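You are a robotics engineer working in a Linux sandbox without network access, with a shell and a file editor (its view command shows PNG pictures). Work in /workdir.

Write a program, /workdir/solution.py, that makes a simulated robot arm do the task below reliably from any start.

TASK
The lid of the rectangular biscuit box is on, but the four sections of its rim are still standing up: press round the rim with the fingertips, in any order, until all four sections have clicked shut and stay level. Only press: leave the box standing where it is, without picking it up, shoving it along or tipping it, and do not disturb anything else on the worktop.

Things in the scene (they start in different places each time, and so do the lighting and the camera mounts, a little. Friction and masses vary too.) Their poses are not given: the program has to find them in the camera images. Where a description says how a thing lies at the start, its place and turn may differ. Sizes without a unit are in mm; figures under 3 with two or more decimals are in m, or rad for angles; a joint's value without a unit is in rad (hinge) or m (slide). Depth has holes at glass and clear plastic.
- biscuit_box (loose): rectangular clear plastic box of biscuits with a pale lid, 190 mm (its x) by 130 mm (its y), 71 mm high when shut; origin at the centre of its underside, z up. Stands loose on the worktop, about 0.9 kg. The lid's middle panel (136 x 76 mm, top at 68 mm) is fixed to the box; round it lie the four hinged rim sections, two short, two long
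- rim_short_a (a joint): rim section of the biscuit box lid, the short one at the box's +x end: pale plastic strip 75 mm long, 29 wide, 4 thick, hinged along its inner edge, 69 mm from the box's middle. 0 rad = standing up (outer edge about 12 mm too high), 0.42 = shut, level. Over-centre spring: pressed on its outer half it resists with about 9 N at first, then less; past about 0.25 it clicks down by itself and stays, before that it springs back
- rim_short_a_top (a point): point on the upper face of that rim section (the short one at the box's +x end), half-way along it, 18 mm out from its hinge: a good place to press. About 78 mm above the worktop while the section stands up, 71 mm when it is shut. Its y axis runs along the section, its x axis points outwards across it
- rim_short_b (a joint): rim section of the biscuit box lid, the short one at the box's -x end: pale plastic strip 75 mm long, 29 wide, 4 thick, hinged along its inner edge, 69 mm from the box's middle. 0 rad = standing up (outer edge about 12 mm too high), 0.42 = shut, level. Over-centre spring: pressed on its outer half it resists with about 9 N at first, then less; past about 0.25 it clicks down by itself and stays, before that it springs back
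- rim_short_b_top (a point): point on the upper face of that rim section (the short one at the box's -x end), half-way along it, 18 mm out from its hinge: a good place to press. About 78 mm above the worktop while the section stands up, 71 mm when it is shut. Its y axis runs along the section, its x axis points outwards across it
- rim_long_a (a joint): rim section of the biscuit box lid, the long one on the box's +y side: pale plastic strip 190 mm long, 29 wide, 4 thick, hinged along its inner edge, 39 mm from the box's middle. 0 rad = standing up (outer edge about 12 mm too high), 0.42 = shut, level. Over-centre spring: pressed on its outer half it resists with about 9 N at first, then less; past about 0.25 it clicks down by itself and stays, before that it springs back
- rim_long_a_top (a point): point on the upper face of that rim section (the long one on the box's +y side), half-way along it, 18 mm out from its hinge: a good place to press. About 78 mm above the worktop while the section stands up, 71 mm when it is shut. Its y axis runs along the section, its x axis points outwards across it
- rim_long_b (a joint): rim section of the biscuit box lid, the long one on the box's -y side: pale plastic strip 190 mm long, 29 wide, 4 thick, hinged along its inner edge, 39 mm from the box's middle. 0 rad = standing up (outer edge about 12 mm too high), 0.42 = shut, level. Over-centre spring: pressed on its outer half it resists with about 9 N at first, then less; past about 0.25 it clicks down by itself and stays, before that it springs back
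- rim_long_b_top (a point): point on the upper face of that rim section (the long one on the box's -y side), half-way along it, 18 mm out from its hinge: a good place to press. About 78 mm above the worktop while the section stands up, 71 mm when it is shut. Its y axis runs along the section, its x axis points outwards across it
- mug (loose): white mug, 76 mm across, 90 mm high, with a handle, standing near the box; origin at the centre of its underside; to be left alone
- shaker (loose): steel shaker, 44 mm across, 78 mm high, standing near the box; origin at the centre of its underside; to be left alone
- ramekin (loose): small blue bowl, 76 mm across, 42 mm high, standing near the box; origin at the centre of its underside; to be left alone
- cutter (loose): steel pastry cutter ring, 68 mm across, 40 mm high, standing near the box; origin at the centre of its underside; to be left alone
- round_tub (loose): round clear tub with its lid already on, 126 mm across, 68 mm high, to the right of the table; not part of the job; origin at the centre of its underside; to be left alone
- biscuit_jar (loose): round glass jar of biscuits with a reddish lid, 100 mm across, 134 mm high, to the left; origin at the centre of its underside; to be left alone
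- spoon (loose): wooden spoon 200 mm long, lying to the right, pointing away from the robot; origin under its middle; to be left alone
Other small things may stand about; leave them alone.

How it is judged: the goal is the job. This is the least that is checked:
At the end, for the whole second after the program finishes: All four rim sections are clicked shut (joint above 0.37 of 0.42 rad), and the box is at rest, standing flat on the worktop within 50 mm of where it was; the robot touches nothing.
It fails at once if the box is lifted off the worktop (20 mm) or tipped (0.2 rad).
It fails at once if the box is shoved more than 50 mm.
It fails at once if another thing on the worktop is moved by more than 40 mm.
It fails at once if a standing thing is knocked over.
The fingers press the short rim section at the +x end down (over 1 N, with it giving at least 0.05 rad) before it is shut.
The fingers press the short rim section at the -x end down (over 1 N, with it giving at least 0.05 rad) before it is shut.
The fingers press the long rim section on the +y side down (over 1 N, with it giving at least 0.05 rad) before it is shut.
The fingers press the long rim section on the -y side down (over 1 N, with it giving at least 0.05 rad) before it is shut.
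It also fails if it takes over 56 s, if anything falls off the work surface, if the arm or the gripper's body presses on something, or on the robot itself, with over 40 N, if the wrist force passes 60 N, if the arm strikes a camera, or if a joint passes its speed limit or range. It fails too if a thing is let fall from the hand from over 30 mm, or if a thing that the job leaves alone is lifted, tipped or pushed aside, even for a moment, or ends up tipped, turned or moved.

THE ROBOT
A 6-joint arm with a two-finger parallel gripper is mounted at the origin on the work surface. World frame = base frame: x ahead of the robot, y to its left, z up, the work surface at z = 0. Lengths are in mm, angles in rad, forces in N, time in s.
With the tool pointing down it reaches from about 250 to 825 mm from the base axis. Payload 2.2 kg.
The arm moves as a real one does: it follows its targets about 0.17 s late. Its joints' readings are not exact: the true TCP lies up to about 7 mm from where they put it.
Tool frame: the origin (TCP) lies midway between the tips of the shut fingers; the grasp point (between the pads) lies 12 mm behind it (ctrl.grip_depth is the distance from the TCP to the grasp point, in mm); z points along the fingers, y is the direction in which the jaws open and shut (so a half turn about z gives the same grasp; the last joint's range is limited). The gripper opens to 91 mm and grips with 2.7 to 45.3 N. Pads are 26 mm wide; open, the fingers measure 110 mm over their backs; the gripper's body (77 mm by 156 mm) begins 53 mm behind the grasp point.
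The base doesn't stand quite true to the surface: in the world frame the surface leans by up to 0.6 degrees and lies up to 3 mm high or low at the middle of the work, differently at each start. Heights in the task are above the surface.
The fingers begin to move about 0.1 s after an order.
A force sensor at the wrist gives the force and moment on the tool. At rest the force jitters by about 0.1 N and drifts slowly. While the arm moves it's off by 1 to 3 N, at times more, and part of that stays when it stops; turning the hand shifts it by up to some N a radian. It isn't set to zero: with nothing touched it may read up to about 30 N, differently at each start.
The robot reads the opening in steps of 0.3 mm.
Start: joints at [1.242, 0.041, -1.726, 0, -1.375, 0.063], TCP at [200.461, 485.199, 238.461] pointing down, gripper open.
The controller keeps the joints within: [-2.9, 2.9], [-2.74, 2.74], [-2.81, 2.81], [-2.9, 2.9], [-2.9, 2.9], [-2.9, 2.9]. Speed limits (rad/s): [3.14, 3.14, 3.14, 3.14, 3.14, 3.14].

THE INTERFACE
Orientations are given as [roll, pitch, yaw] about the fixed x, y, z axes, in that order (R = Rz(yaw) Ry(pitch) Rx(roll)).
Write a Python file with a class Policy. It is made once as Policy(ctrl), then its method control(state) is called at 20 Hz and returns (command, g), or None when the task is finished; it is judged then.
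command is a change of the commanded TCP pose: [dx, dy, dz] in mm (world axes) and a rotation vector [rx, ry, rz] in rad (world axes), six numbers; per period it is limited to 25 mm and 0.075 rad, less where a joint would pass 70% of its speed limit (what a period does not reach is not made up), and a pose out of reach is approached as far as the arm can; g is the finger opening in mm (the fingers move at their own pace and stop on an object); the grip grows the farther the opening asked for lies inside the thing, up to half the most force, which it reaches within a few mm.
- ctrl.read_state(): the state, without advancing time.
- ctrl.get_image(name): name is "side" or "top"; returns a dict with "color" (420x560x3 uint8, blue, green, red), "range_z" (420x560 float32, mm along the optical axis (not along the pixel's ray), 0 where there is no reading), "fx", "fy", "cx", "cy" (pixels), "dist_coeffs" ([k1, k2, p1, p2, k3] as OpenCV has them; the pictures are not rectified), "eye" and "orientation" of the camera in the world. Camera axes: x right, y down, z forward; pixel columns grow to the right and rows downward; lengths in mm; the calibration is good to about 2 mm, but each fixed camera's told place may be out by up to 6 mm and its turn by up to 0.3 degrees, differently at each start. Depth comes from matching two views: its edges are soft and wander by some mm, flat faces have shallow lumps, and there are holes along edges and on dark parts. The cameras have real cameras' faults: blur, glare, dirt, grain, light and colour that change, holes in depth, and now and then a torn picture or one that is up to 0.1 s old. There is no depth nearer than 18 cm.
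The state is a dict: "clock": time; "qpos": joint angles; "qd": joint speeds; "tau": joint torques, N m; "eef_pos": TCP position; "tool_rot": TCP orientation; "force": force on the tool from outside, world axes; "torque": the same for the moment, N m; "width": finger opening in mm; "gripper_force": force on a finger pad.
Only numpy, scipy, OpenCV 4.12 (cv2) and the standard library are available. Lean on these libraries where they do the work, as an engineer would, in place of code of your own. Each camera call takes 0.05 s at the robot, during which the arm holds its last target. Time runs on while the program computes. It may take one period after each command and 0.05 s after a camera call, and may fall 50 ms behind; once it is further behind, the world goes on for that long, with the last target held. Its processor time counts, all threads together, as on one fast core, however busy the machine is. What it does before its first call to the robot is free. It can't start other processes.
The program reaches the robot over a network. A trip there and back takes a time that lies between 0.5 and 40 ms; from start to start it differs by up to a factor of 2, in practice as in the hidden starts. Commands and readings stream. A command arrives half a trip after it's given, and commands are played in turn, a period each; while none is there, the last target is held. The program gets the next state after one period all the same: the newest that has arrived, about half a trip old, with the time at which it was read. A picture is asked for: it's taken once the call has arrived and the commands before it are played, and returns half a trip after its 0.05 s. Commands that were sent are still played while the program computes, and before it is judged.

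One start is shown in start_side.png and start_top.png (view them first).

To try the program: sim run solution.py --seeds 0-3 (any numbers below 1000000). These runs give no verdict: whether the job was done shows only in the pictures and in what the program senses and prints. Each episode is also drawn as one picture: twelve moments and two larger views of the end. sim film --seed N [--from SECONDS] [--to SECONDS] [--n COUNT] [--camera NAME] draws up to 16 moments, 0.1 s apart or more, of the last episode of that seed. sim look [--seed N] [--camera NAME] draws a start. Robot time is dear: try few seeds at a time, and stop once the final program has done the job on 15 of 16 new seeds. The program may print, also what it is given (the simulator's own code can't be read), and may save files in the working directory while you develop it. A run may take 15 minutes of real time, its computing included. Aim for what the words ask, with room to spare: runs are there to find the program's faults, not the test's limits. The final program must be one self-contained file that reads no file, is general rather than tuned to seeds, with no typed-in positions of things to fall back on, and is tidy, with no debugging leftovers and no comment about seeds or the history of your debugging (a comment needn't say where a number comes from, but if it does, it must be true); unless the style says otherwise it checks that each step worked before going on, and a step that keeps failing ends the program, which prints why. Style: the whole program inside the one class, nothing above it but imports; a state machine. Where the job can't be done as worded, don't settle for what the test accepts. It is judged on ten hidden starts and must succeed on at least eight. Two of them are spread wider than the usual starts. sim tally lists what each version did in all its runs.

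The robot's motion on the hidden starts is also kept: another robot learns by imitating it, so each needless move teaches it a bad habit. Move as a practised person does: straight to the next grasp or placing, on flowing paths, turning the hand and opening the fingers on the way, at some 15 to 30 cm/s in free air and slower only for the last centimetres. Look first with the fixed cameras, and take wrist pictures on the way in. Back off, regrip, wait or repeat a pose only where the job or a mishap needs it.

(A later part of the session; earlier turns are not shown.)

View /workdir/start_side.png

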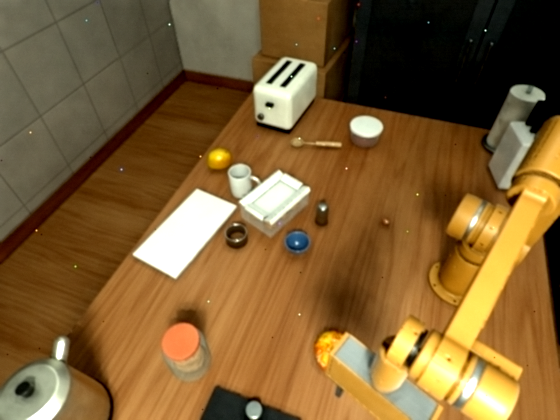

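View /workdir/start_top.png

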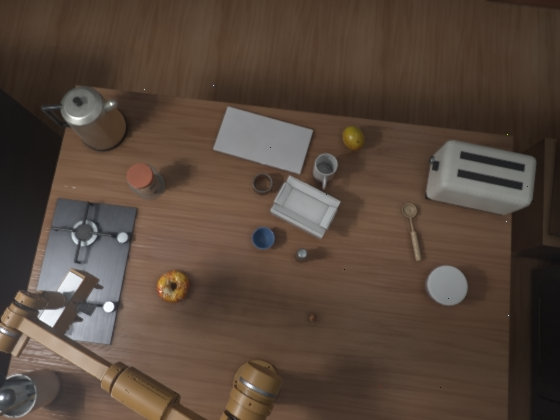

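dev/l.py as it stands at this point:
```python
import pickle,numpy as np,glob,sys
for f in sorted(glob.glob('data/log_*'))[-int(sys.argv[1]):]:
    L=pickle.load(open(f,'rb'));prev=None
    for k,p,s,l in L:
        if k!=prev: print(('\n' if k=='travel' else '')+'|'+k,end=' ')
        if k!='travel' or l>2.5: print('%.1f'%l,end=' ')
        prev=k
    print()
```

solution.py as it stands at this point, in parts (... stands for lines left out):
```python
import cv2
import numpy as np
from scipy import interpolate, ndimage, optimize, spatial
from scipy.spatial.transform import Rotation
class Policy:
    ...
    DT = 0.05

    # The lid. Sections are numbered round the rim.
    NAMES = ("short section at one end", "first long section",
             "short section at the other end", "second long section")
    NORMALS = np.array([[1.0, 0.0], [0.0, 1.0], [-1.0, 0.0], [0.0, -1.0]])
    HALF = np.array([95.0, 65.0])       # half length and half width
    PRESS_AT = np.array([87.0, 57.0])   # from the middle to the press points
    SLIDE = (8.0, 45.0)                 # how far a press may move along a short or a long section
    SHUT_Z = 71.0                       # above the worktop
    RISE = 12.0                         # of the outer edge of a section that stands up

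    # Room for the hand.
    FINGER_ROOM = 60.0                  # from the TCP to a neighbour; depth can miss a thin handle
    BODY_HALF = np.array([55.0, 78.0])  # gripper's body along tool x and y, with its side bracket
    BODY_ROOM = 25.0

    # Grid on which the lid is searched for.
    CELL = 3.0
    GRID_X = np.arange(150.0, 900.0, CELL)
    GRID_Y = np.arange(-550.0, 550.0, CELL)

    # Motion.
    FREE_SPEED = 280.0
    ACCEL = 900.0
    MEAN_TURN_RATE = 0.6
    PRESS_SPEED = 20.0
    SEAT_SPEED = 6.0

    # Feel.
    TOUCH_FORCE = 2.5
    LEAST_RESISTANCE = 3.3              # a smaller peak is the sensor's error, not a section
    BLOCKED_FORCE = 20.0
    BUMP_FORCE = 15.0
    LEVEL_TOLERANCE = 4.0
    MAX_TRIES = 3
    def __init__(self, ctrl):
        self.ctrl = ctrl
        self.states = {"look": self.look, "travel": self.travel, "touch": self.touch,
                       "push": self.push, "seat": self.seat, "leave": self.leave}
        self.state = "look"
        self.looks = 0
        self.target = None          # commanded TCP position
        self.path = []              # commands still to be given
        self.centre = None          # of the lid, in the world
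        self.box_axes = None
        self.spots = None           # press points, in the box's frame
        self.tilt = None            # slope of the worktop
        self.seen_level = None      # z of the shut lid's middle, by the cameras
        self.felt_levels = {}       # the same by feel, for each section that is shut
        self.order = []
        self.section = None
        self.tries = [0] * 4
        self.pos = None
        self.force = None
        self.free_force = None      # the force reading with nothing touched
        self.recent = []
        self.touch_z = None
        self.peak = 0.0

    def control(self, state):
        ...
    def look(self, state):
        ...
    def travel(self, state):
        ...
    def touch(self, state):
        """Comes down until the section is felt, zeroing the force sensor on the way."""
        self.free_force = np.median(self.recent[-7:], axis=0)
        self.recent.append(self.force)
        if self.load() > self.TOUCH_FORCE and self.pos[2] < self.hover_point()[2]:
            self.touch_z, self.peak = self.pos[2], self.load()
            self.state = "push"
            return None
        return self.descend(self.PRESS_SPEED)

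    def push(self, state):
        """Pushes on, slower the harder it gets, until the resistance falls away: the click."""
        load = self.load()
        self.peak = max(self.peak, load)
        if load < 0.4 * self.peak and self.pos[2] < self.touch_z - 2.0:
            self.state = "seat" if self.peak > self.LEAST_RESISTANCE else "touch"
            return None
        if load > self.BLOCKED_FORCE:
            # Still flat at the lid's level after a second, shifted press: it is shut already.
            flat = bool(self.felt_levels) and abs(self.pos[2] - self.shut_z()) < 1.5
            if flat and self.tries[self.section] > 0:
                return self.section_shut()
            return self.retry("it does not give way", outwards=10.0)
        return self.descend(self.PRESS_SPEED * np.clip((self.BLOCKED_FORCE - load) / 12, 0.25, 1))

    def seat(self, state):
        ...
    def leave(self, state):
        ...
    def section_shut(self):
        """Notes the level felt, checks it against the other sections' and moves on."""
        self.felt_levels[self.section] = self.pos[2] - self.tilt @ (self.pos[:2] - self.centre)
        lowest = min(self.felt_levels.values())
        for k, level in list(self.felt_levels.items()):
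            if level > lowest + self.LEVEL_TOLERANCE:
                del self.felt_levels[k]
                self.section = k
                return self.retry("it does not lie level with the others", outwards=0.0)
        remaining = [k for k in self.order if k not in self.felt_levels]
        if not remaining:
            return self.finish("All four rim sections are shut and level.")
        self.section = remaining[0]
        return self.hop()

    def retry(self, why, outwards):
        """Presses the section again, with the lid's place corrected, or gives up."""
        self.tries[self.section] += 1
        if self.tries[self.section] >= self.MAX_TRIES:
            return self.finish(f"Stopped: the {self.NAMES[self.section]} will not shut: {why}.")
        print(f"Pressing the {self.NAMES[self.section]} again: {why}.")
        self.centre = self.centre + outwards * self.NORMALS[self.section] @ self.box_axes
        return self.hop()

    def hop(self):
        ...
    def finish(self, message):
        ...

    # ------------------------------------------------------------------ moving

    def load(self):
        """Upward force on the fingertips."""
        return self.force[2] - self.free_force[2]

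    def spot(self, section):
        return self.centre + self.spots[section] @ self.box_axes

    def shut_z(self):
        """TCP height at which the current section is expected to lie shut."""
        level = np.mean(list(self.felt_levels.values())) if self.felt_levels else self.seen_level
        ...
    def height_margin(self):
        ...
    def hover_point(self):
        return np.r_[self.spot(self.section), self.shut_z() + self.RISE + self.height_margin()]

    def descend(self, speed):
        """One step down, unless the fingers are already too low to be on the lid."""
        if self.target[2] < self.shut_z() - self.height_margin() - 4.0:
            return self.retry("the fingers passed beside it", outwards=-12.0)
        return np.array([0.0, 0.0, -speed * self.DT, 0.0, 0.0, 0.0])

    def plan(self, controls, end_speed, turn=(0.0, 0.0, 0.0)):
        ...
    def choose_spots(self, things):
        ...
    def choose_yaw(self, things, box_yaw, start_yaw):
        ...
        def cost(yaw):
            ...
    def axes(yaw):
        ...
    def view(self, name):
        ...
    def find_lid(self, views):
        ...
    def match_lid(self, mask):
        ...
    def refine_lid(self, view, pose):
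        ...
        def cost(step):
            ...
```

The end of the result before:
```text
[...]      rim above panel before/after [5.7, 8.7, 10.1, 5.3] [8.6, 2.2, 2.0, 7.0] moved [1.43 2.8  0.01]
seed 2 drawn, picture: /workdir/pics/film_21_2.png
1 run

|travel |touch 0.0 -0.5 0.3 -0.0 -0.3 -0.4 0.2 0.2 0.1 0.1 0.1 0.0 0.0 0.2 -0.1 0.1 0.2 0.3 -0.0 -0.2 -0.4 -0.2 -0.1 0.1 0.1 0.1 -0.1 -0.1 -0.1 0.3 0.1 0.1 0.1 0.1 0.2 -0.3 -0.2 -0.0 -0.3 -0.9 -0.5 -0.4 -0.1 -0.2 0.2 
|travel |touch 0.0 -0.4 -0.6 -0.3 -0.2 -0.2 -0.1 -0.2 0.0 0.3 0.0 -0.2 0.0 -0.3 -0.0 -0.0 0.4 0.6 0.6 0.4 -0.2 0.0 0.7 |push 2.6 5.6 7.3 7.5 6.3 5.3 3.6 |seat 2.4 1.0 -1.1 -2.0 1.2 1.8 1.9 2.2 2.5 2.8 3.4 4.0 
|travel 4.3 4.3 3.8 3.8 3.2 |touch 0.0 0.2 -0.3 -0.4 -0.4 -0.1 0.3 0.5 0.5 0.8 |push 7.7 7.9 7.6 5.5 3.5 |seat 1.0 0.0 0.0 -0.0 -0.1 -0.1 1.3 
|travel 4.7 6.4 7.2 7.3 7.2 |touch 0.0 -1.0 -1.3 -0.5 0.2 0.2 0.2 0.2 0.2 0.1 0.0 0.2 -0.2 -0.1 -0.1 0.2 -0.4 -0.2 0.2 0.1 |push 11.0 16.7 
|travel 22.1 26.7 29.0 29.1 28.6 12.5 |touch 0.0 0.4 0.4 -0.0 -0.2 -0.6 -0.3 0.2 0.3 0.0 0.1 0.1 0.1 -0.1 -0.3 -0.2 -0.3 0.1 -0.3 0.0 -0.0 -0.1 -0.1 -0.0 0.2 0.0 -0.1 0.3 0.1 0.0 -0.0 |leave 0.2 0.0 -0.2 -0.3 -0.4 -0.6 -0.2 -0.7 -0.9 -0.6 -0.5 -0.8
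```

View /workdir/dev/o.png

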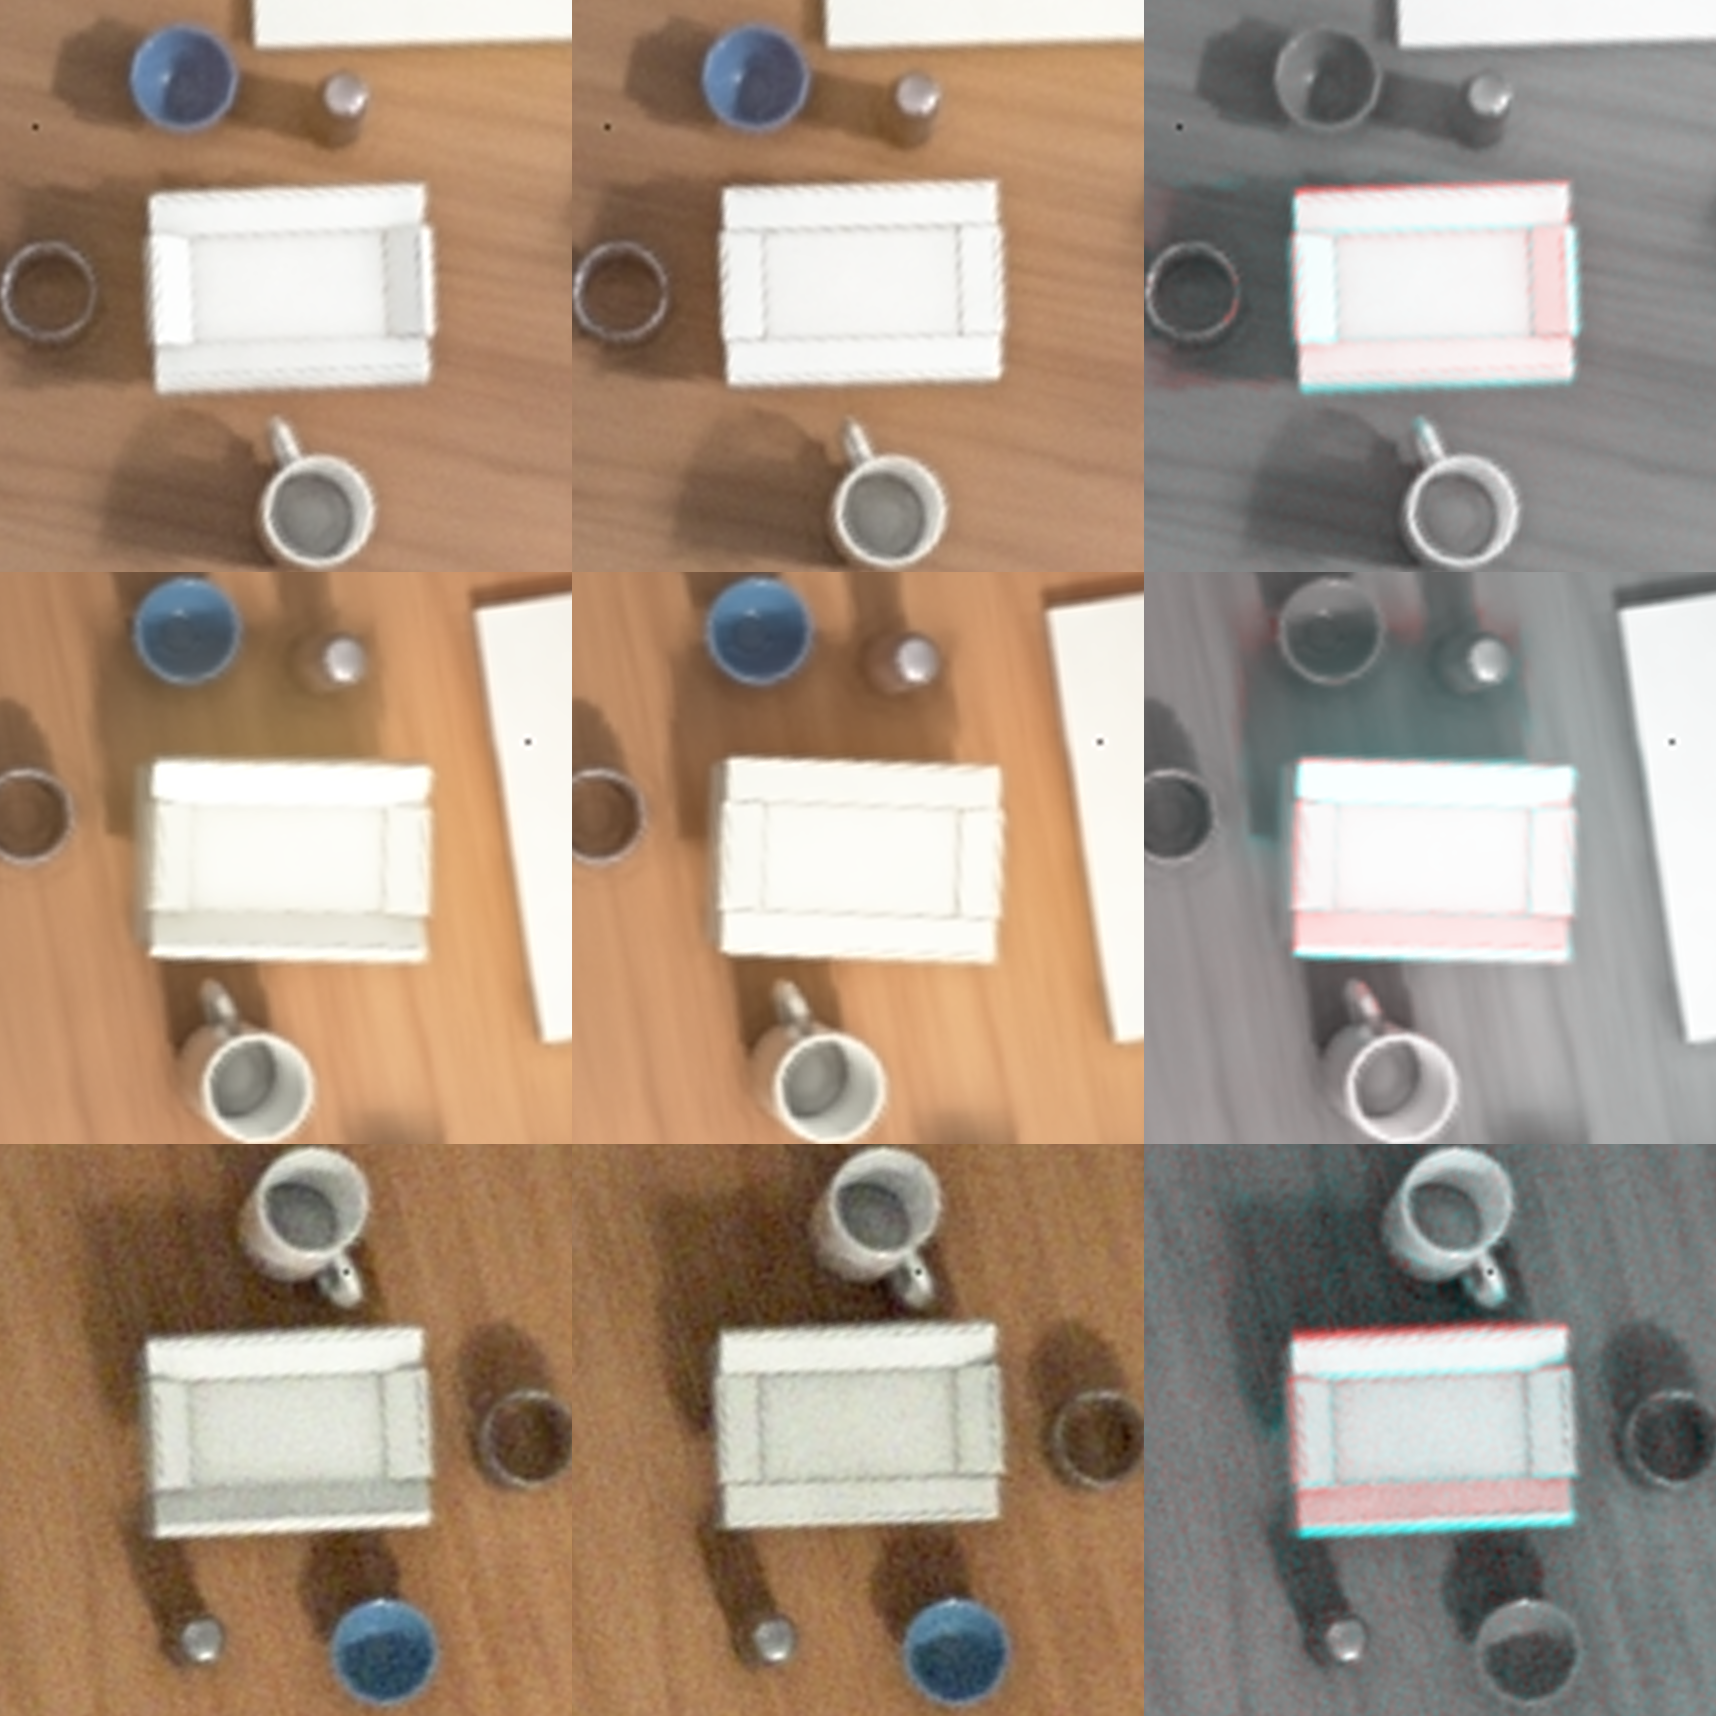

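```bash
cd /workdir; python3 - <<'E'
s=open('solution.py').read()
def rep(a,b):
    global s
    assert a in s,a
    s=s.replace(a,b)
rep("np.array([87.0, 57.0])   # from the middle to the press points","np.array([84.5, 54.5])   # from the middle to where a press begins")
rep("    RISE = 12.0 ","    SWING = 0.25                        # a section's edge moves out this much per mm it goes down\n    RISE = 12.0 ")
rep('''        """One step down, unless the fingers are already too low to be on the lid."""''','''        """One step along the section's swing, unless the fingers are too low to be on the lid."""''')
rep("        return np.array([0.0, 0.0, -speed * self.DT, 0.0, 0.0, 0.0])","""        swing = 0.0 if self.state == "seat" else self.SWING
        return np.r_[swing * self.outwards(), -1.0, 0.0, 0.0, 0.0] * speed * self.DT""")
rep("outwards * self.NORMALS[self.section] @ self.box_axes","shift * self.outwards()")
rep("why, outwards)","why, shift)")
s=s.replace("outwards=","shift=")
rep('"""Presses the section again, with the lid\'s place corrected, or gives up."""','"""Presses the section again, with the lid\'s place shifted outwards, or gives up."""')
rep("    def spot(self, section):","""    def outwards(self):
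        return self.NORMALS[self.section] @ self.box_axes

    def spot(self, section):""")
rep("""            self.state = "seat" if self.peak > self.LEAST_RESISTANCE else "touch"
""","""            if self.peak > self.LEAST_RESISTANCE:
                self.clicked.add(self.section)
                self.state = "seat"
            else:
                self.state = "touch"
""")
rep("""            # Still flat at the lid's level after a second, shifted press: it is shut already.
            flat = bool(self.felt_levels) and abs(self.pos[2] - self.shut_z()) < 1.5
            if flat and self.tries[self.section] > 0:
""","""            # On a repeated press, a section that gave way before or lies level is shut already.
            level = bool(self.felt_levels) and abs(self.pos[2] - self.shut_z()) < 1.5
            if self.tries[self.section] > 0 and (level or self.section in self.clicked):
                self.solid.add(self.section)
""")
a=s.index("        lowest = min(self.felt");b=s.index("        remaining = ")
s=s[:a]+"""        low, high = (pick(self.felt_levels, key=self.felt_levels.get) for pick in (min, max))
        if self.felt_levels[high] - self.felt_levels[low] > self.LEVEL_TOLERANCE:
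            # Either the high one is not shut or, if it is solid, the fingers slid off the low one.
            self.section, shift = (low, -8.0) if high in self.solid else (high, 0.0)
            del self.felt_levels[self.section]
            return self.retry("it was not felt level with the others", shift)
"""+s[b:]
rep("        self.order = []\n","        self.clicked = set()        # sections that have given way\n        self.solid = set()          # sections that did not give way when pressed again\n        self.order = []\n")
open('solution.py','w').write(s)
E
sim run dev/wrap.py --seeds 3; sim run dev/w2.py --seeds 2; python3 - <<'E'
import pickle,numpy as np,glob,cv2
fs=sorted(glob.glob('data/log_*'))
for f in (fs[-5],fs[-2]):
    L=pickle.load(open(f,'rb'));prev=None
    for i,(k,p,s,l) in enumerate(L):
        if k=='push':
            if prev!=k: f0=np.median([x[2]['force'] for x in L[i-7:i-1]],0);print()
            print('(%.1f %.1f %.1f)'%tuple(s['force']-f0),end=' ')
        prev=k
    print()
cv2.imwrite('dev/o.png',np.vstack([cv2.imread(f) for f in sorted(glob.glob('dev/ba_*'))[-2:]]))
E
```

View /workdir/dev/o.png

```text
seed 3: ran (16.08 s, 0.19 s of it while the program computed)
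  peaks (forces smoothed over 0.04 s; joint_speed as a share of its limit): {'wrist_N': 7.91, 'joint_speed': 0.2}
  printed:
     sec 1 t 4.5 touch 80.3 seat 69.3 travel 10.9 peak 6.5 seen 70.0 xyerr [-5.8  1.7] [35.  54.5]
     sec 2 t 6.6 touch 80.6 seat 69.3 travel 11.3 peak 6.2 seen 70.0 xyerr [-0.2 -4.5] [-84.5   0. ]
     sec 3 t 8.9 touch 81.0 seat 70.1 travel 10.9 peak 5.1 seen 70.0 xyerr [5.2 0. ] [  0.  -54.5]
     sec 0 t 11.0 touch 81.4 seat 70.1 travel 11.3 peak 5.7 seen 70.0 xyerr [1.  4.3] [84.5  0. ]
    All four rim sections are shut and level.
     done at 11.6417
     rim above panel before/after [9.0, 6.4, 8.7, 8.2] [0.6, -1.0, 0.8, 0.2] moved [-0.06  0.16  0.  ]
     rim above panel before/after [5.9, 11.9, 5.4, 8.3] [-0.3, 4.1, -0.9, 0.7] moved [-2.11  6.46  0.03]
seed 3 drawn, picture: /workdir/pics/film_22_3.png
1 run
seed 2: ran (22.56 s, 0.13 s of it while the program computed)
  peaks (forces smoothed over 0.04 s; joint_speed as a share of its limit): {'wrist_N': 11.92, 'joint_speed': 0.21}
  printed:
    Pressing the first long section again: the fingers passed beside it.
    Pressing the first long section again: the fingers passed beside it.
     sec 1 t 10.8 touch 82.5 seat 71.2 travel 11.3 peak 5.9 seen 72.6 xyerr [-1.1  6.8] [ 5.  54.5]
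     sec 2 t 13.0 touch 81.6 seat 70.6 travel 11.0 peak 6.9 seen 72.6 xyerr [-4.1 -0.7] [-84.5   0. ]
     sec 3 t 15.3 touch 80.1 seat 70.4 travel 9.6 peak 6.1 seen 72.6 xyerr [ 3.6 -4.9] [  0.  -54.5]
     sec 0 t 17.4 touch 78.1 seat 70.9 travel 7.2 peak 6.9 seen 72.6 xyerr [5.8 1.4] [84.5         4.44444444]
    All four rim sections are shut and level.
     done at 17.9833
     rim above panel before/after [9.6, 10.4, 10.5, 7.1] [4.2, 6.0, 6.1, 1.2] moved [-1.44  1.1  -0.01]
     rim above panel before/after [5.3, 7.9, 10.1, 5.4] [0.8, 2.4, 3.6, -0.2] moved [-1.95  8.98  0.01]
seed 2 drawn, picture: /workdir/pics/film_23_2.png
1 run

(-0.2 0.7 2.9) (-2.8 2.3 8.0) (-4.8 3.0 8.9) (-3.8 2.3 7.7) (-3.5 2.3 6.2) (-3.1 2.5 4.4) 
(-2.1 0.8 5.9) (-3.1 -0.6 6.6) (-3.3 -1.5 6.7) (-2.9 -2.0 6.1) (-2.6 -2.6 5.4) (-2.0 -2.6 4.4) (-1.2 -3.4 4.1) 
(-1.7 -0.6 5.4) (-2.1 -1.7 4.7) (-2.1 -2.3 4.2) (-1.8 -2.1 4.2) (-1.4 -2.7 3.2) (-1.1 -2.6 3.0) (1.3 -2.3 2.5) 
(-0.6 0.7 3.6) (-2.0 1.4 6.1) (-3.1 1.7 5.7) (-2.2 2.8 5.8) (-1.0 3.1 5.1) (-0.6 3.3 4.5) (0.1 3.3 2.9) 

(-0.8 -2.0 6.1) (-1.6 -2.2 6.6) (-2.0 -1.4 5.8) (-2.5 -1.1 4.8) (-2.6 -0.5 3.5) 
(-1.3 1.3 3.2) (-2.7 1.0 6.0) (-2.9 0.4 6.2) (-2.6 -0.7 5.7) (-2.2 -1.9 4.9) (-1.5 -2.4 3.8) 
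(-1.7 -0.3 5.1) (-2.2 -1.4 4.8) (-1.6 -3.0 4.2) (-0.6 -2.4 3.6) (0.3 -2.5 3.3) (1.1 -2.0 2.1) 
(-0.4 -0.9 2.9) (-1.5 -0.3 5.7) (-2.1 0.2 5.2) (-2.8 0.1 4.3) (-2.5 1.4 4.8) (-1.0 2.6 4.0)
```

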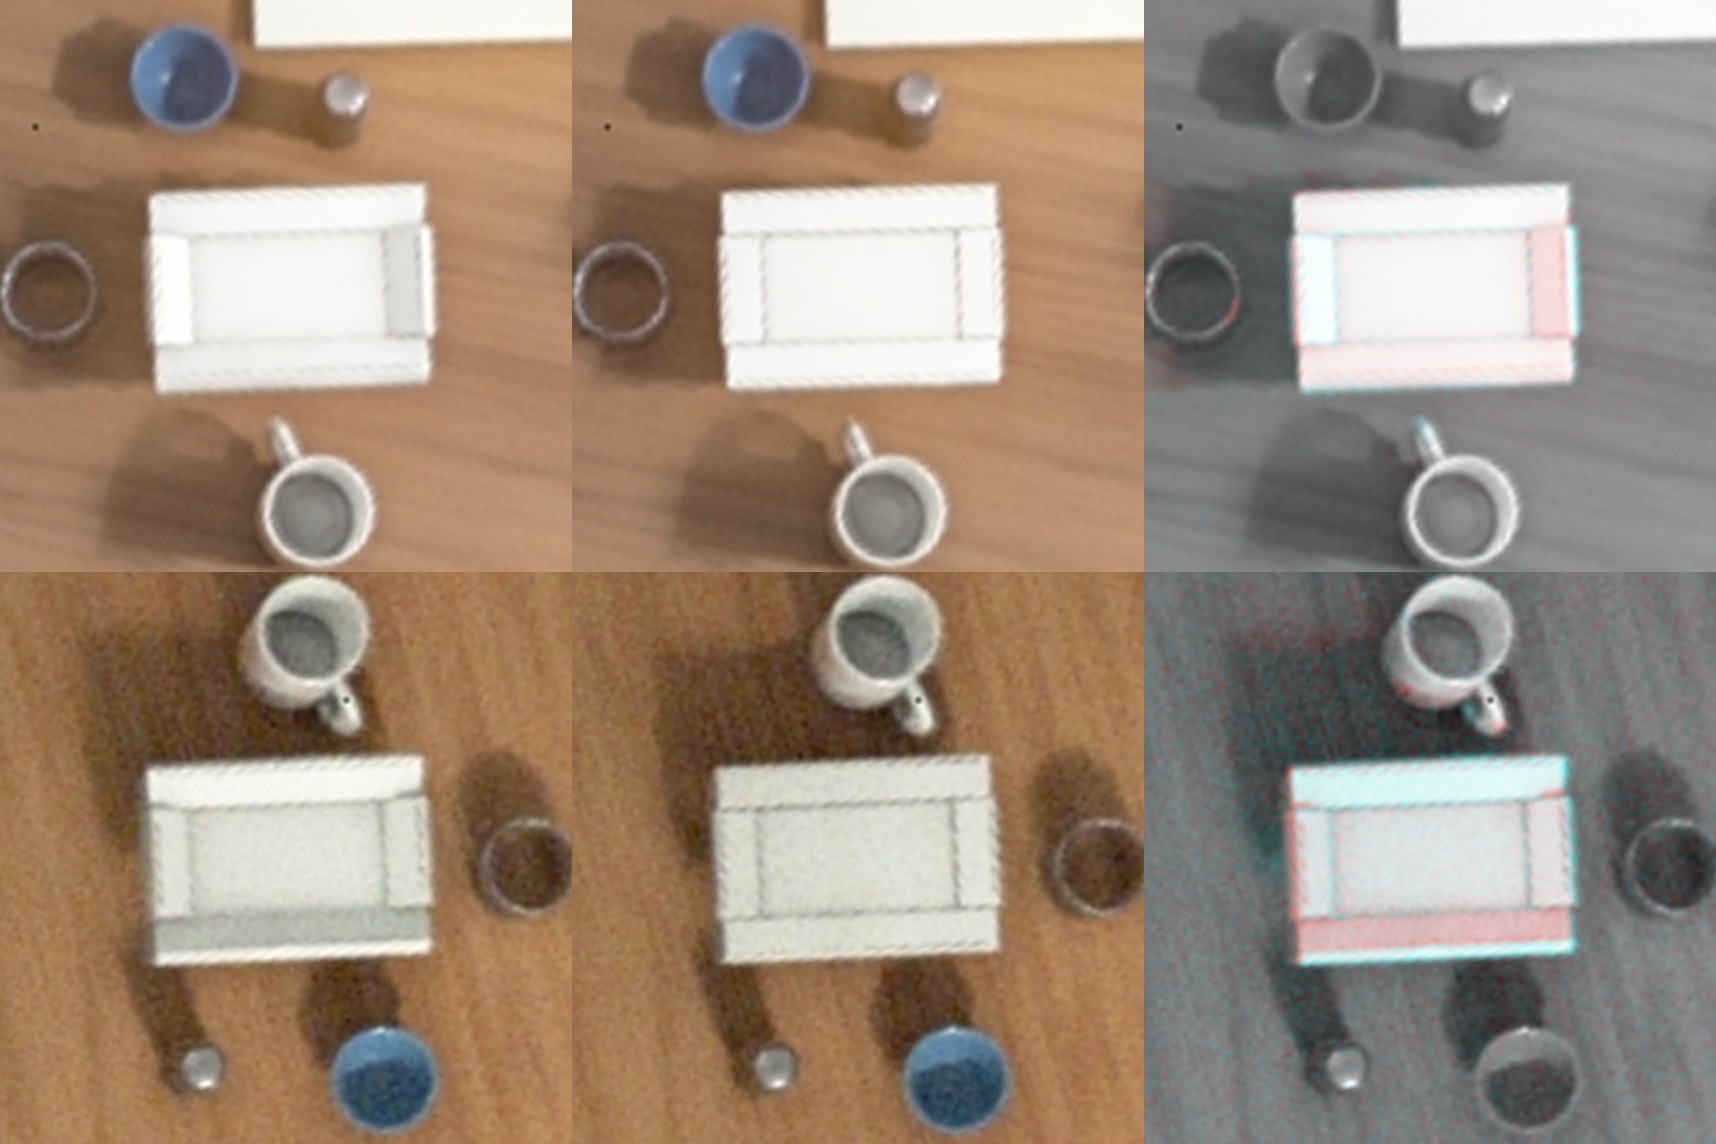

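```bash
cd /workdir; python3 - <<'E'
s=open('solution.py').read()
def rep(a,b):
    global s
    assert a in s,a
    s=s.replace(a,b)
rep("np.array([84.5, 54.5])   # from the middle to where a press begins","np.array([85.0, 55.0])   # from the middle to where the fingers meet a section")
rep("""        return np.r_[self.spot(self.section), self.shut_z() + self.RISE + self.height_margin()]
""","""        contact = np.r_[self.spot(self.section), self.shut_z() + self.RISE]
        return contact + self.height_margin() * np.r_[-self.SWING * self.outwards(), 1.0]
""")
rep("""        self.recent.append(self.force)
""","""        self.recent.append(self.force)
        if len(self.recent) == 8:   # the arm has caught up with the path by now
            heading = self.pos - [0, 0, self.PRESS_SPEED * self.LAG]
            if np.linalg.norm(heading - self.target) > 8.0:
                self.target = heading
                return self.retry("the hand did not arrive above it", shift=0.0)
""")
rep("    FREE_SPEED = 280.0\n","    LAG = 0.23                          # from a command to the reading that shows it, s\n    FREE_SPEED = 280.0\n")
open('solution.py','w').write(s)
E
sim run solution.py --seeds 100-105
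```

```text
seed 100: ran (13.71 s, 0.07 s of it while the program computed)
  peaks (forces smoothed over 0.04 s; joint_speed as a share of its limit): {'wrist_N': 9.49, 'joint_speed': 0.23}
  printed:
    All four rim sections are shut and level.
seed 101: ran (13.6 s, 0.06 s of it while the program computed)
  peaks (forces smoothed over 0.04 s; joint_speed as a share of its limit): {'wrist_N': 8.67, 'joint_speed': 0.23}
  printed:
    All four rim sections are shut and level.
seed 102: ran (13.52 s, 0.07 s of it while the program computed)
  peaks (forces smoothed over 0.04 s; joint_speed as a share of its limit): {'wrist_N': 8.32, 'joint_speed': 0.22}
  printed:
    All four rim sections are shut and level.
seed 103: ran (13.44 s, 0.05 s of it while the program computed)
  peaks (forces smoothed over 0.04 s; joint_speed as a share of its limit): {'wrist_N': 14.39, 'joint_speed': 0.24}
  printed:
    All four rim sections are shut and level.
seed 104: ran (13.4 s, 0.05 s of it while the program computed)
  peaks (forces smoothed over 0.04 s; joint_speed as a share of its limit): {'wrist_N': 8.17, 'joint_speed': 0.2}
  printed:
    All four rim sections are shut and level.
seed 105: ran (12.29 s, 0.05 s of it while the program computed)
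  peaks (forces smoothed over 0.04 s; joint_speed as a share of its limit): {'wrist_N': 7.52, 'joint_speed': 0.23}
  printed:
    All four rim sections are shut and level.
seed 100 drawn, picture: /workdir/pics/film_29_100.png
seed 101 drawn, picture: /workdir/pics/film_29_101.png
seed 102 drawn, picture: /workdir/pics/film_29_102.png
seed 103 drawn, picture: /workdir/pics/film_29_103.png
seed 104 drawn, picture: /workdir/pics/film_29_104.png
seed 105 drawn, picture: /workdir/pics/film_29_105.png
6 run
```

```bash
cd /workdir; sim run solution.py --seeds 106-115 | grep -v -e drawn -e printed:; python3 - <<'E'
import cv2,numpy as np,glob
T=[]
for s in range(100,116):
    im=cv2.imread(glob.glob('pics/film_*_%d.png'%s)[0])
    t=cv2.resize(im[675+110:675+350,600+170:600+410],None,fx=2,fy=2,interpolation=2)
    cv2.putText(t,str(s),(5,20),0,.7,(0,255,255),2);T.append(t)
cv2.imwrite('dev/o.png',np.vstack([np.hstack(T[i:i+4]) for i in range(0,16,4)]))
E
```

View /workdir/dev/o.png

```text
seed 106: ran (13.62 s, 0.07 s of it while the program computed)
  peaks (forces smoothed over 0.04 s; joint_speed as a share of its limit): {'wrist_N': 8.66, 'joint_speed': 0.23}
    All four rim sections are shut and level.
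seed 107: ran (13.92 s, 0.07 s of it while the program computed)
  peaks (forces smoothed over 0.04 s; joint_speed as a share of its limit): {'wrist_N': 9.31, 'joint_speed': 0.21}
    All four rim sections are shut and level.
seed 108: ran (13.22 s, 0.07 s of it while the program computed)
  peaks (forces smoothed over 0.04 s; joint_speed as a share of its limit): {'wrist_N': 7.46, 'joint_speed': 0.22}
    All four rim sections are shut and level.
seed 109: ran (12.79 s, 0.06 s of it while the program computed)
  peaks (forces smoothed over 0.04 s; joint_speed as a share of its limit): {'wrist_N': 6.51, 'joint_speed': 0.2}
    All four rim sections are shut and level.
seed 110: ran (13.42 s, 0.07 s of it while the program computed)
  peaks (forces smoothed over 0.04 s; joint_speed as a share of its limit): {'wrist_N': 9.9, 'joint_speed': 0.23}
    All four rim sections are shut and level.
seed 111: ran (13.32 s, 0.07 s of it while the program computed)
  peaks (forces smoothed over 0.04 s; joint_speed as a share of its limit): {'wrist_N': 8.31, 'joint_speed': 0.24}
    All four rim sections are shut and level.
seed 112: ran (12.55 s, 0.05 s of it while the program computed)
  peaks (forces smoothed over 0.04 s; joint_speed as a share of its limit): {'wrist_N': 9.54, 'joint_speed': 0.2}
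    All four rim sections are shut and level.
seed 113: ran (14.1 s, 0.07 s of it while the program computed)
  peaks (forces smoothed over 0.04 s; joint_speed as a share of its limit): {'wrist_N': 8.06, 'joint_speed': 0.24}
    All four rim sections are shut and level.
seed 114: ran (14.14 s, 0.05 s of it while the program computed)
  peaks (forces smoothed over 0.04 s; joint_speed as a share of its limit): {'wrist_N': 8.38, 'joint_speed': 0.23}
    All four rim sections are shut and level.
seed 115: ran (13.53 s)
  peaks (forces smoothed over 0.04 s; joint_speed as a share of its limit): {'wrist_N': 8.48, 'joint_speed': 0.19}
    All four rim sections are shut and level.
10 run
```

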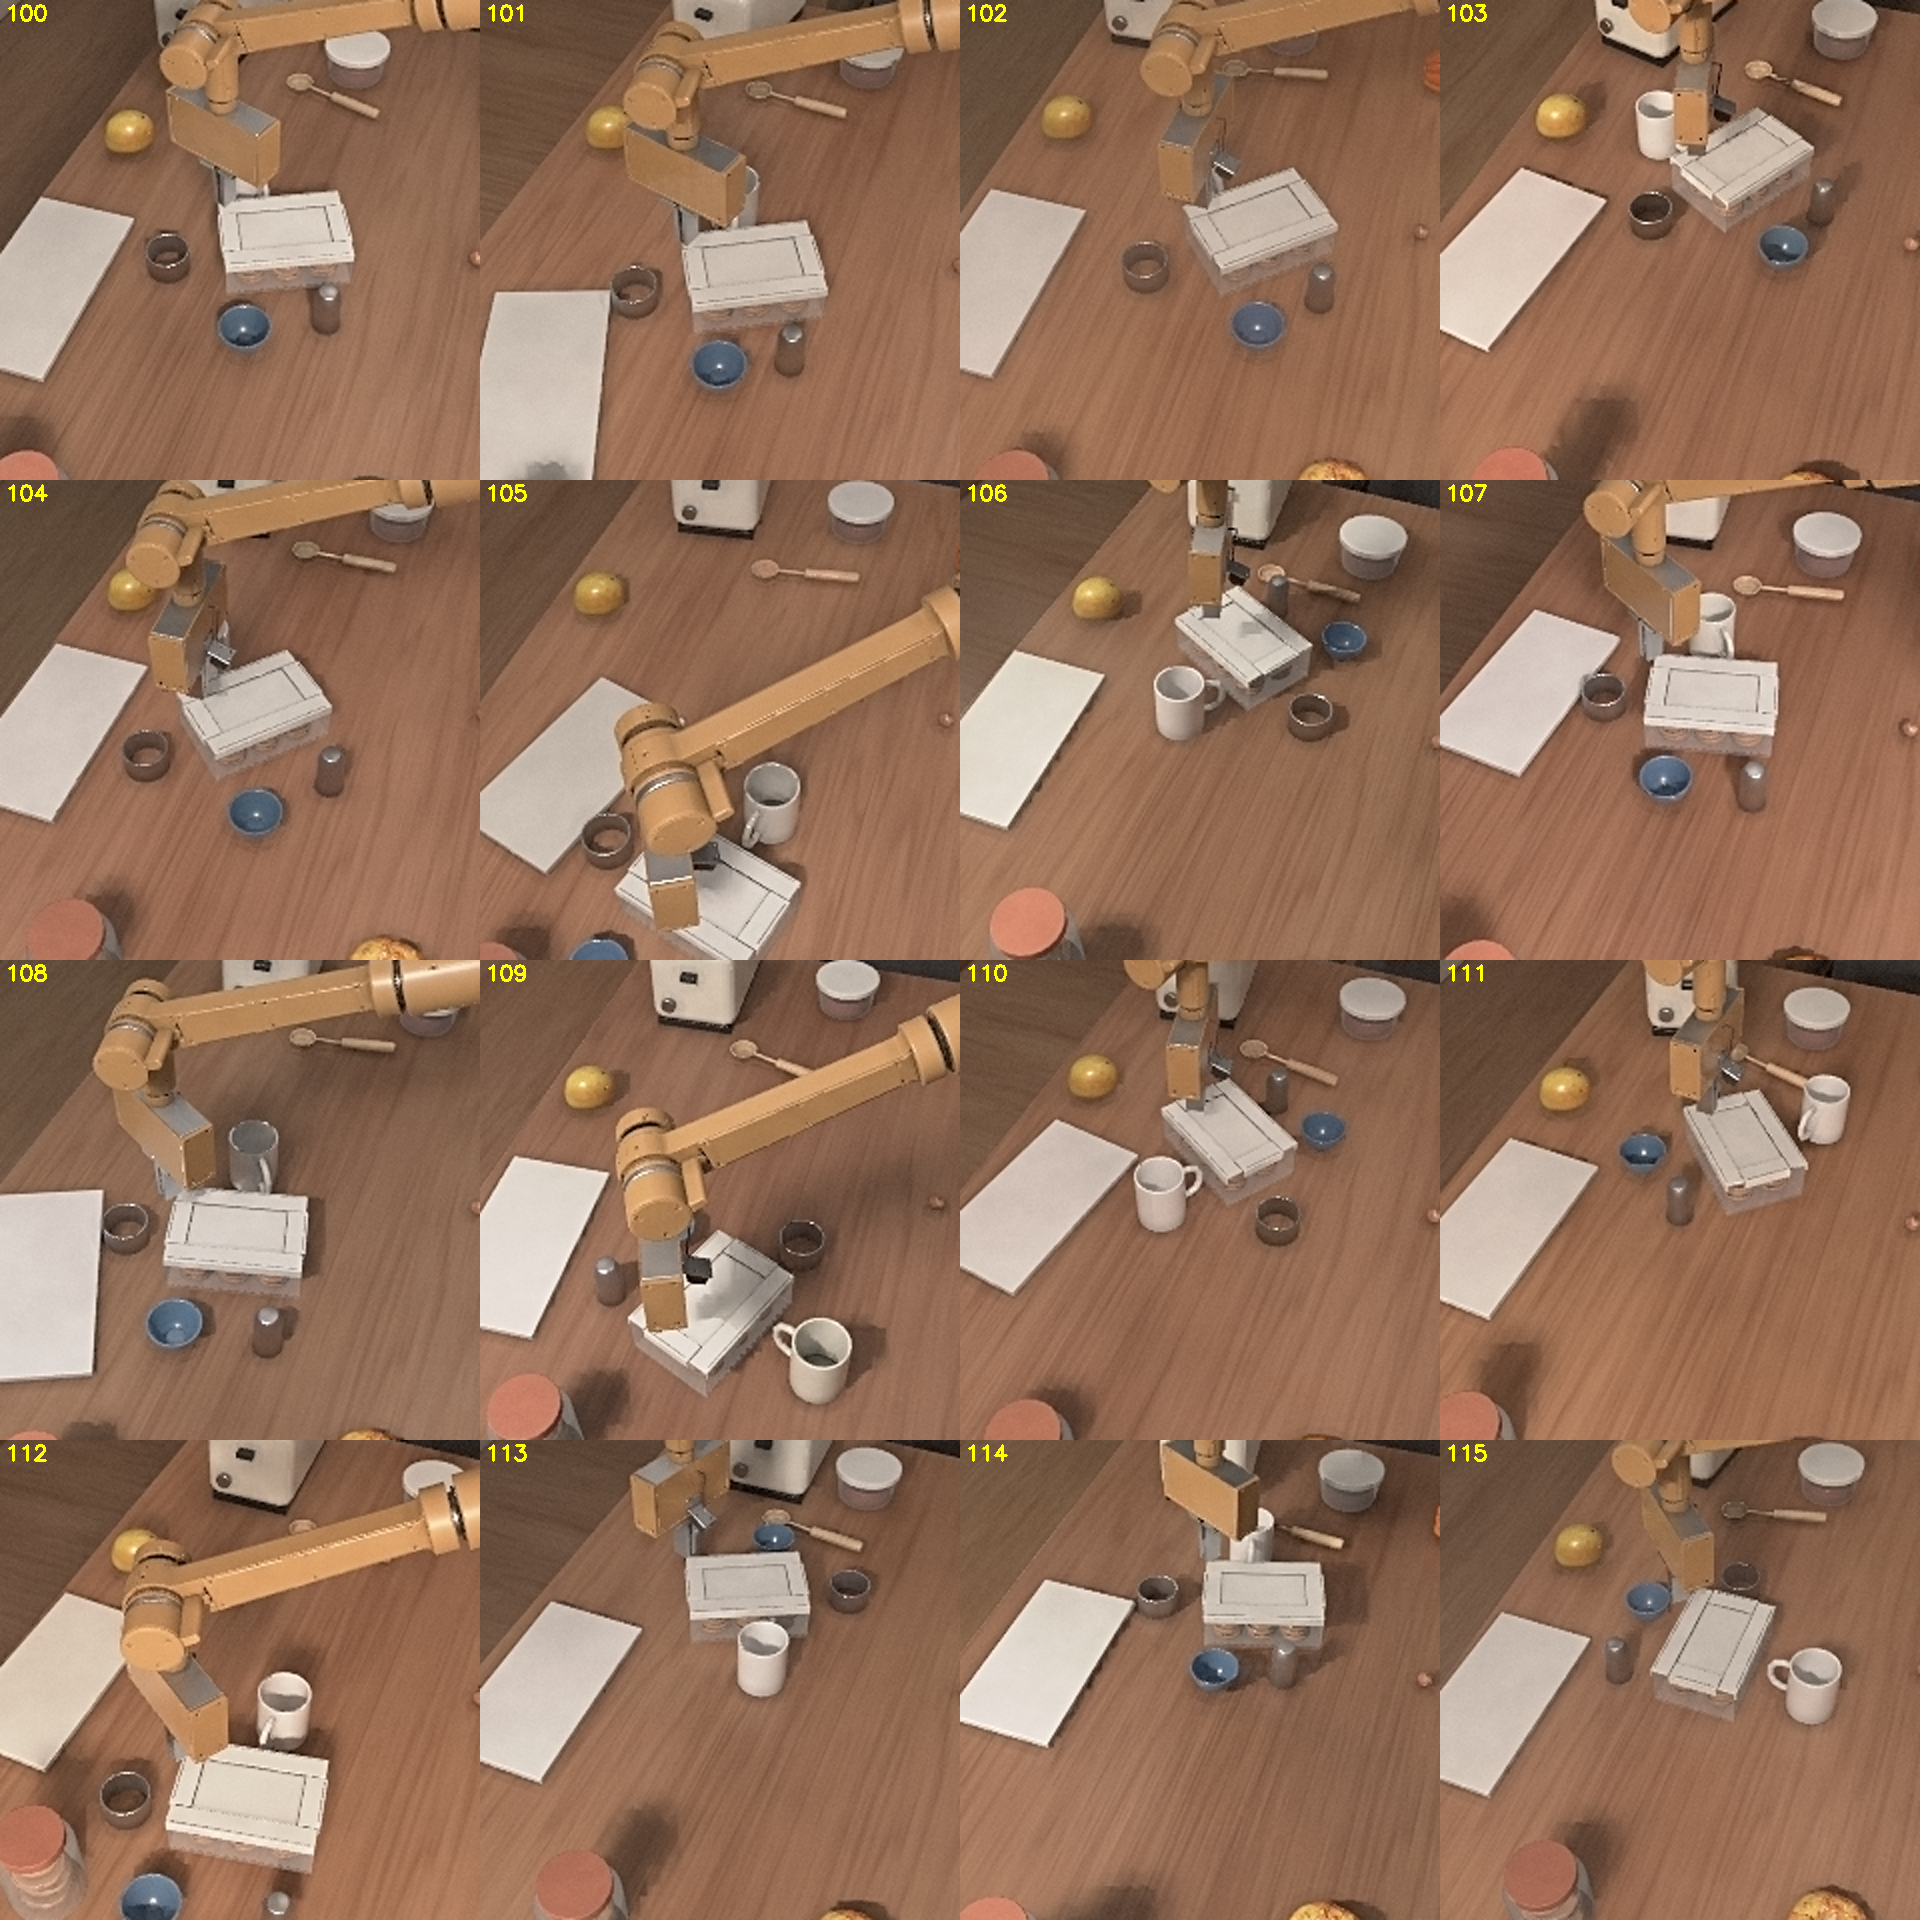

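```bash
cd /workdir; sim tally | tail -25; sed -n 1,235p solution.py
```

```text
version 1, dev/cap.py: 4 runs, on seeds 0-3; peak wrist force 0 N, highest fall 0 mm, largest shift of a thing to be left alone 0 mm
version 2, dev/exp.py: 1 runs, on seeds 0; peak wrist force 32 N, highest fall 0 mm, largest shift of a thing to be left alone 5 mm
version 3, dev/exp2.py: 1 runs, on seeds 0; peak wrist force 12 N, highest fall 0 mm, largest shift of a thing to be left alone 2 mm
version 4, dev/cap.py: 8 runs, on seeds 4-11; peak wrist force 0 N, highest fall 0 mm, largest shift of a thing to be left alone 0 mm
version 5, dev/wrap.py: 4 runs, on seeds 0-3; peak wrist force 17 N, highest fall 0 mm, largest shift of a thing to be left alone 4 mm
version 6, dev/wrap.py: 2 runs, on seeds 3; peak wrist force 11 N, highest fall 0 mm, largest shift of a thing to be left alone 4 mm
version 7, dev/w1.py: 1 runs, on seeds 4; peak wrist force 10 N, highest fall 0 mm, largest shift of a thing to be left alone 3 mm
version 8, dev/w2.py: 2 runs, on seeds 2; peak wrist force 31 N, highest fall 0 mm, largest shift of a thing to be left alone 5 mm
version 9, solution.py as it stands: 16 runs, on seeds 100-115; peak wrist force 14 N, highest fall 0 mm, largest shift of a thing to be left alone 3 mm
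import cv2
import numpy as np
from scipy import interpolate, ndimage, optimize, spatial
from scipy.spatial.transform import Rotation


class Policy:
    """Shuts the four rim sections of the biscuit box with the tips of the closed fingers.

    States: look -> (travel -> touch -> push -> seat) for each section -> leave -> done.
    The lid is found in the depth pictures; each press is checked by feel: the section must
    resist, give way with a click and then stop the fingers at the same level as the others.
    Lengths are in mm, forces in N, angles in rad.
    """

    DT = 0.05

    # The lid. Sections are numbered round the rim.
    NAMES = ("short section at one end", "first long section",
             "short section at the other end", "second long section")
    NORMALS = np.array([[1.0, 0.0], [0.0, 1.0], [-1.0, 0.0], [0.0, -1.0]])
    HALF = np.array([95.0, 65.0])       # half length and half width
    PRESS_AT = np.array([85.0, 55.0])   # from the middle to where the fingers meet a section
    SLIDE = (8.0, 45.0)                 # how far a press may move along a short or a long section
    SHUT_Z = 71.0                       # above the worktop
    SWING = 0.25                        # a section's edge moves out this much per mm it goes down
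    RISE = 12.0                         # of the outer edge of a section that stands up

    # Room for the hand.
    FINGER_ROOM = 60.0                  # from the TCP to a neighbour; depth can miss a thin handle
    BODY_HALF = np.array([55.0, 78.0])  # gripper's body along tool x and y, with its side bracket
    BODY_ROOM = 25.0

    # Grid on which the lid is searched for.
    CELL = 3.0
    GRID_X = np.arange(150.0, 900.0, CELL)
    GRID_Y = np.arange(-550.0, 550.0, CELL)

    # Motion.
    LAG = 0.23                          # from a command to the reading that shows it, s
    FREE_SPEED = 280.0
    ACCEL = 900.0
    MEAN_TURN_RATE = 0.6
    PRESS_SPEED = 20.0
    SEAT_SPEED = 6.0

    # Feel.
    TOUCH_FORCE = 2.5
    LEAST_RESISTANCE = 3.3              # a smaller peak is the sensor's error, not a section
    BLOCKED_FORCE = 20.0
    BUMP_FORCE = 15.0
    LEVEL_TOLERANCE = 4.0
    MAX_TRIES = 3

    def __init__(self, ctrl):
        self.ctrl = ctrl
        self.states = {"look": self.look, "travel": self.travel, "touch": self.touch,
                       "push": self.push, "seat": self.seat, "leave": self.leave}
        self.state = "look"
        self.looks = 0
        self.target = None          # commanded TCP position
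        self.path = []              # commands still to be given
        self.centre = None          # of the lid, in the world
        self.box_axes = None
        self.spots = None           # press points, in the box's frame
        self.tilt = None            # slope of the worktop
        self.seen_level = None      # z of the shut lid's middle, by the cameras
        self.felt_levels = {}       # the same by feel, for each section that is shut
        self.clicked = set()        # sections that have given way
        self.solid = set()          # sections that did not give way when pressed again
        self.order = []
        self.section = None
        self.tries = [0] * 4
        self.pos = None
        self.force = None
        self.free_force = None      # the force reading with nothing touched
        self.recent = []
        self.touch_z = None
        self.peak = 0.0

    def control(self, state):
        self.pos = np.array(state["eef_pos"], float)
        self.force = np.array(state["force"], float)
        if self.target is None:
            self.target, self.free_force = self.pos.copy(), self.force
        command = None
        while command is None:      # a state that gives no command has handed over to the next
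            if self.state == "done":
                return None
            command = self.states[self.state](state)
        self.target = self.target + command[:3]
        return command, 0.0

    # ------------------------------------------------------------------ states

    def look(self, state):
        """Finds the lid, plans the presses and sets off for the nearest section."""
        self.looks += 1
        views = [v for v in map(self.view, ("top", "side")) if v is not None]
        fits = self.find_lid(views)
        if not fits:
            if self.looks >= self.MAX_TRIES:
                print("Stopped: the cameras do not show the biscuit box's lid.")
                self.state = "done"
            return None

        pose = np.mean([pose for _, pose in fits], axis=0)
        plane = np.mean([view["plane"] for view in views], axis=0)
        self.centre, self.box_axes, self.tilt = pose[:2], self.axes(pose[2]), plane[:2]
        # The cameras' idea of the worktop's height is no better than the nominal z = 0: split them.
        self.seen_level = self.SHUT_Z + 0.5 * plane @ [*self.centre, 1.0]

        view, own_pose = fits[0]
        things = np.c_[(view["things"][:, :2] - own_pose[:2]) @ self.box_axes.T, view["things"][:, 2]]
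        self.spots = self.choose_spots(things)
        first = min(range(4), key=lambda k: np.linalg.norm(self.spot(k) - self.pos[:2]))
        self.order = [(first + k) % 4 for k in range(4)]

        start = Rotation.from_euler("xyz", state["tool_rot"])
        yaw = self.choose_yaw(things, pose[2], state["tool_rot"][2])
        turn = (Rotation.from_euler("xyz", [np.pi, 0.0, yaw]) * start.inv()).as_rotvec()
        self.section = first
        end = self.hover_point()
        halfway = np.r_[(self.target[:2] + end[:2]) / 2, self.target[2]]
        self.plan([halfway, end + [0, 0, 120], end], self.PRESS_SPEED, turn)
        self.state = "travel"
        return None

    def travel(self, state):
        """Follows the planned path to just above a section."""
        in_the_air = self.pos[2] > self.shut_z() + self.RISE
        if in_the_air and np.linalg.norm(self.force - self.free_force) > self.BUMP_FORCE:
            return self.finish("Stopped: the hand met something on its way to the lid.")
        if self.path:
            return self.path.pop(0)
        self.recent = [self.force]
        self.state = "touch"
        return None

    def touch(self, state):
        """Comes down until the section is felt, zeroing the force sensor on the way."""
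        self.free_force = np.median(self.recent[-7:], axis=0)
        self.recent.append(self.force)
        if len(self.recent) == 8:   # the arm has caught up with the path by now
            heading = self.pos - [0, 0, self.PRESS_SPEED * self.LAG]
            if np.linalg.norm(heading - self.target) > 8.0:
                self.target = heading
                return self.retry("the hand did not arrive above it", shift=0.0)
        if self.load() > self.TOUCH_FORCE and self.pos[2] < self.hover_point()[2]:
            self.touch_z, self.peak = self.pos[2], self.load()
            self.state = "push"
            return None
        return self.descend(self.PRESS_SPEED)

    def push(self, state):
        """Pushes on, slower the harder it gets, until the resistance falls away: the click."""
        load = self.load()
        self.peak = max(self.peak, load)
        if load < 0.4 * self.peak and self.pos[2] < self.touch_z - 2.0:
            if self.peak > self.LEAST_RESISTANCE:
                self.clicked.add(self.section)
                self.state = "seat"
            else:
                self.state = "touch"
            return None
        if load > self.BLOCKED_FORCE:
            # On a repeated press, a section that gave way before or lies level is shut already.
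            level = bool(self.felt_levels) and abs(self.pos[2] - self.shut_z()) < 1.5
            if self.tries[self.section] > 0 and (level or self.section in self.clicked):
                self.solid.add(self.section)
                return self.section_shut()
            return self.retry("it does not give way", shift=10.0)
        return self.descend(self.PRESS_SPEED * np.clip((self.BLOCKED_FORCE - load) / 12, 0.25, 1))

    def seat(self, state):
        """Follows the section down until it is felt lying on its stop."""
        if self.load() > max(self.LEAST_RESISTANCE, 0.4 * self.peak + 1.0):
            return self.section_shut()
        return self.descend(self.SEAT_SPEED)

    def leave(self, state):
        """Lifts the hand clear of the lid."""
        if self.path:
            return self.path.pop(0)
        self.state = "done"
        return None

    # ------------------------------------------------------------- transitions

    def section_shut(self):
        """Notes the level felt, checks it against the other sections' and moves on."""
        self.felt_levels[self.section] = self.pos[2] - self.tilt @ (self.pos[:2] - self.centre)
        low, high = (pick(self.felt_levels, key=self.felt_levels.get) for pick in (min, max))
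        if self.felt_levels[high] - self.felt_levels[low] > self.LEVEL_TOLERANCE:
            # Either the high one is not shut or, if it is solid, the fingers slid off the low one.
            self.section, shift = (low, -8.0) if high in self.solid else (high, 0.0)
            del self.felt_levels[self.section]
            return self.retry("it was not felt level with the others", shift)
        remaining = [k for k in self.order if k not in self.felt_levels]
        if not remaining:
            return self.finish("All four rim sections are shut and level.")
        self.section = remaining[0]
        return self.hop()

    def retry(self, why, shift):
        """Presses the section again, with the lid's place shifted outwards, or gives up."""
        self.tries[self.section] += 1
        if self.tries[self.section] >= self.MAX_TRIES:
            return self.finish(f"Stopped: the {self.NAMES[self.section]} will not shut: {why}.")
        print(f"Pressing the {self.NAMES[self.section]} again: {why}.")
        self.centre = self.centre + shift * self.outwards()
        return self.hop()

    def hop(self):
        """Sets off in a low arc to above the current section."""
        end = self.hover_point()
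        top = end[2] + 25.0
        self.plan([np.r_[self.target[:2], top], np.r_[end[:2], top], end], self.PRESS_SPEED)
        self.state = "travel"

    def finish(self, message):
        print(message)
        self.plan([self.target + [0, 0, 70]], 0.0)
        self.state = "leave"

    # ------------------------------------------------------------------ moving

    def load(self):
        """Upward force on the fingertips."""
        return self.force[2] - self.free_force[2]

    def outwards(self):
        return self.NORMALS[self.section] @ self.box_axes

    def spot(self, section):
```

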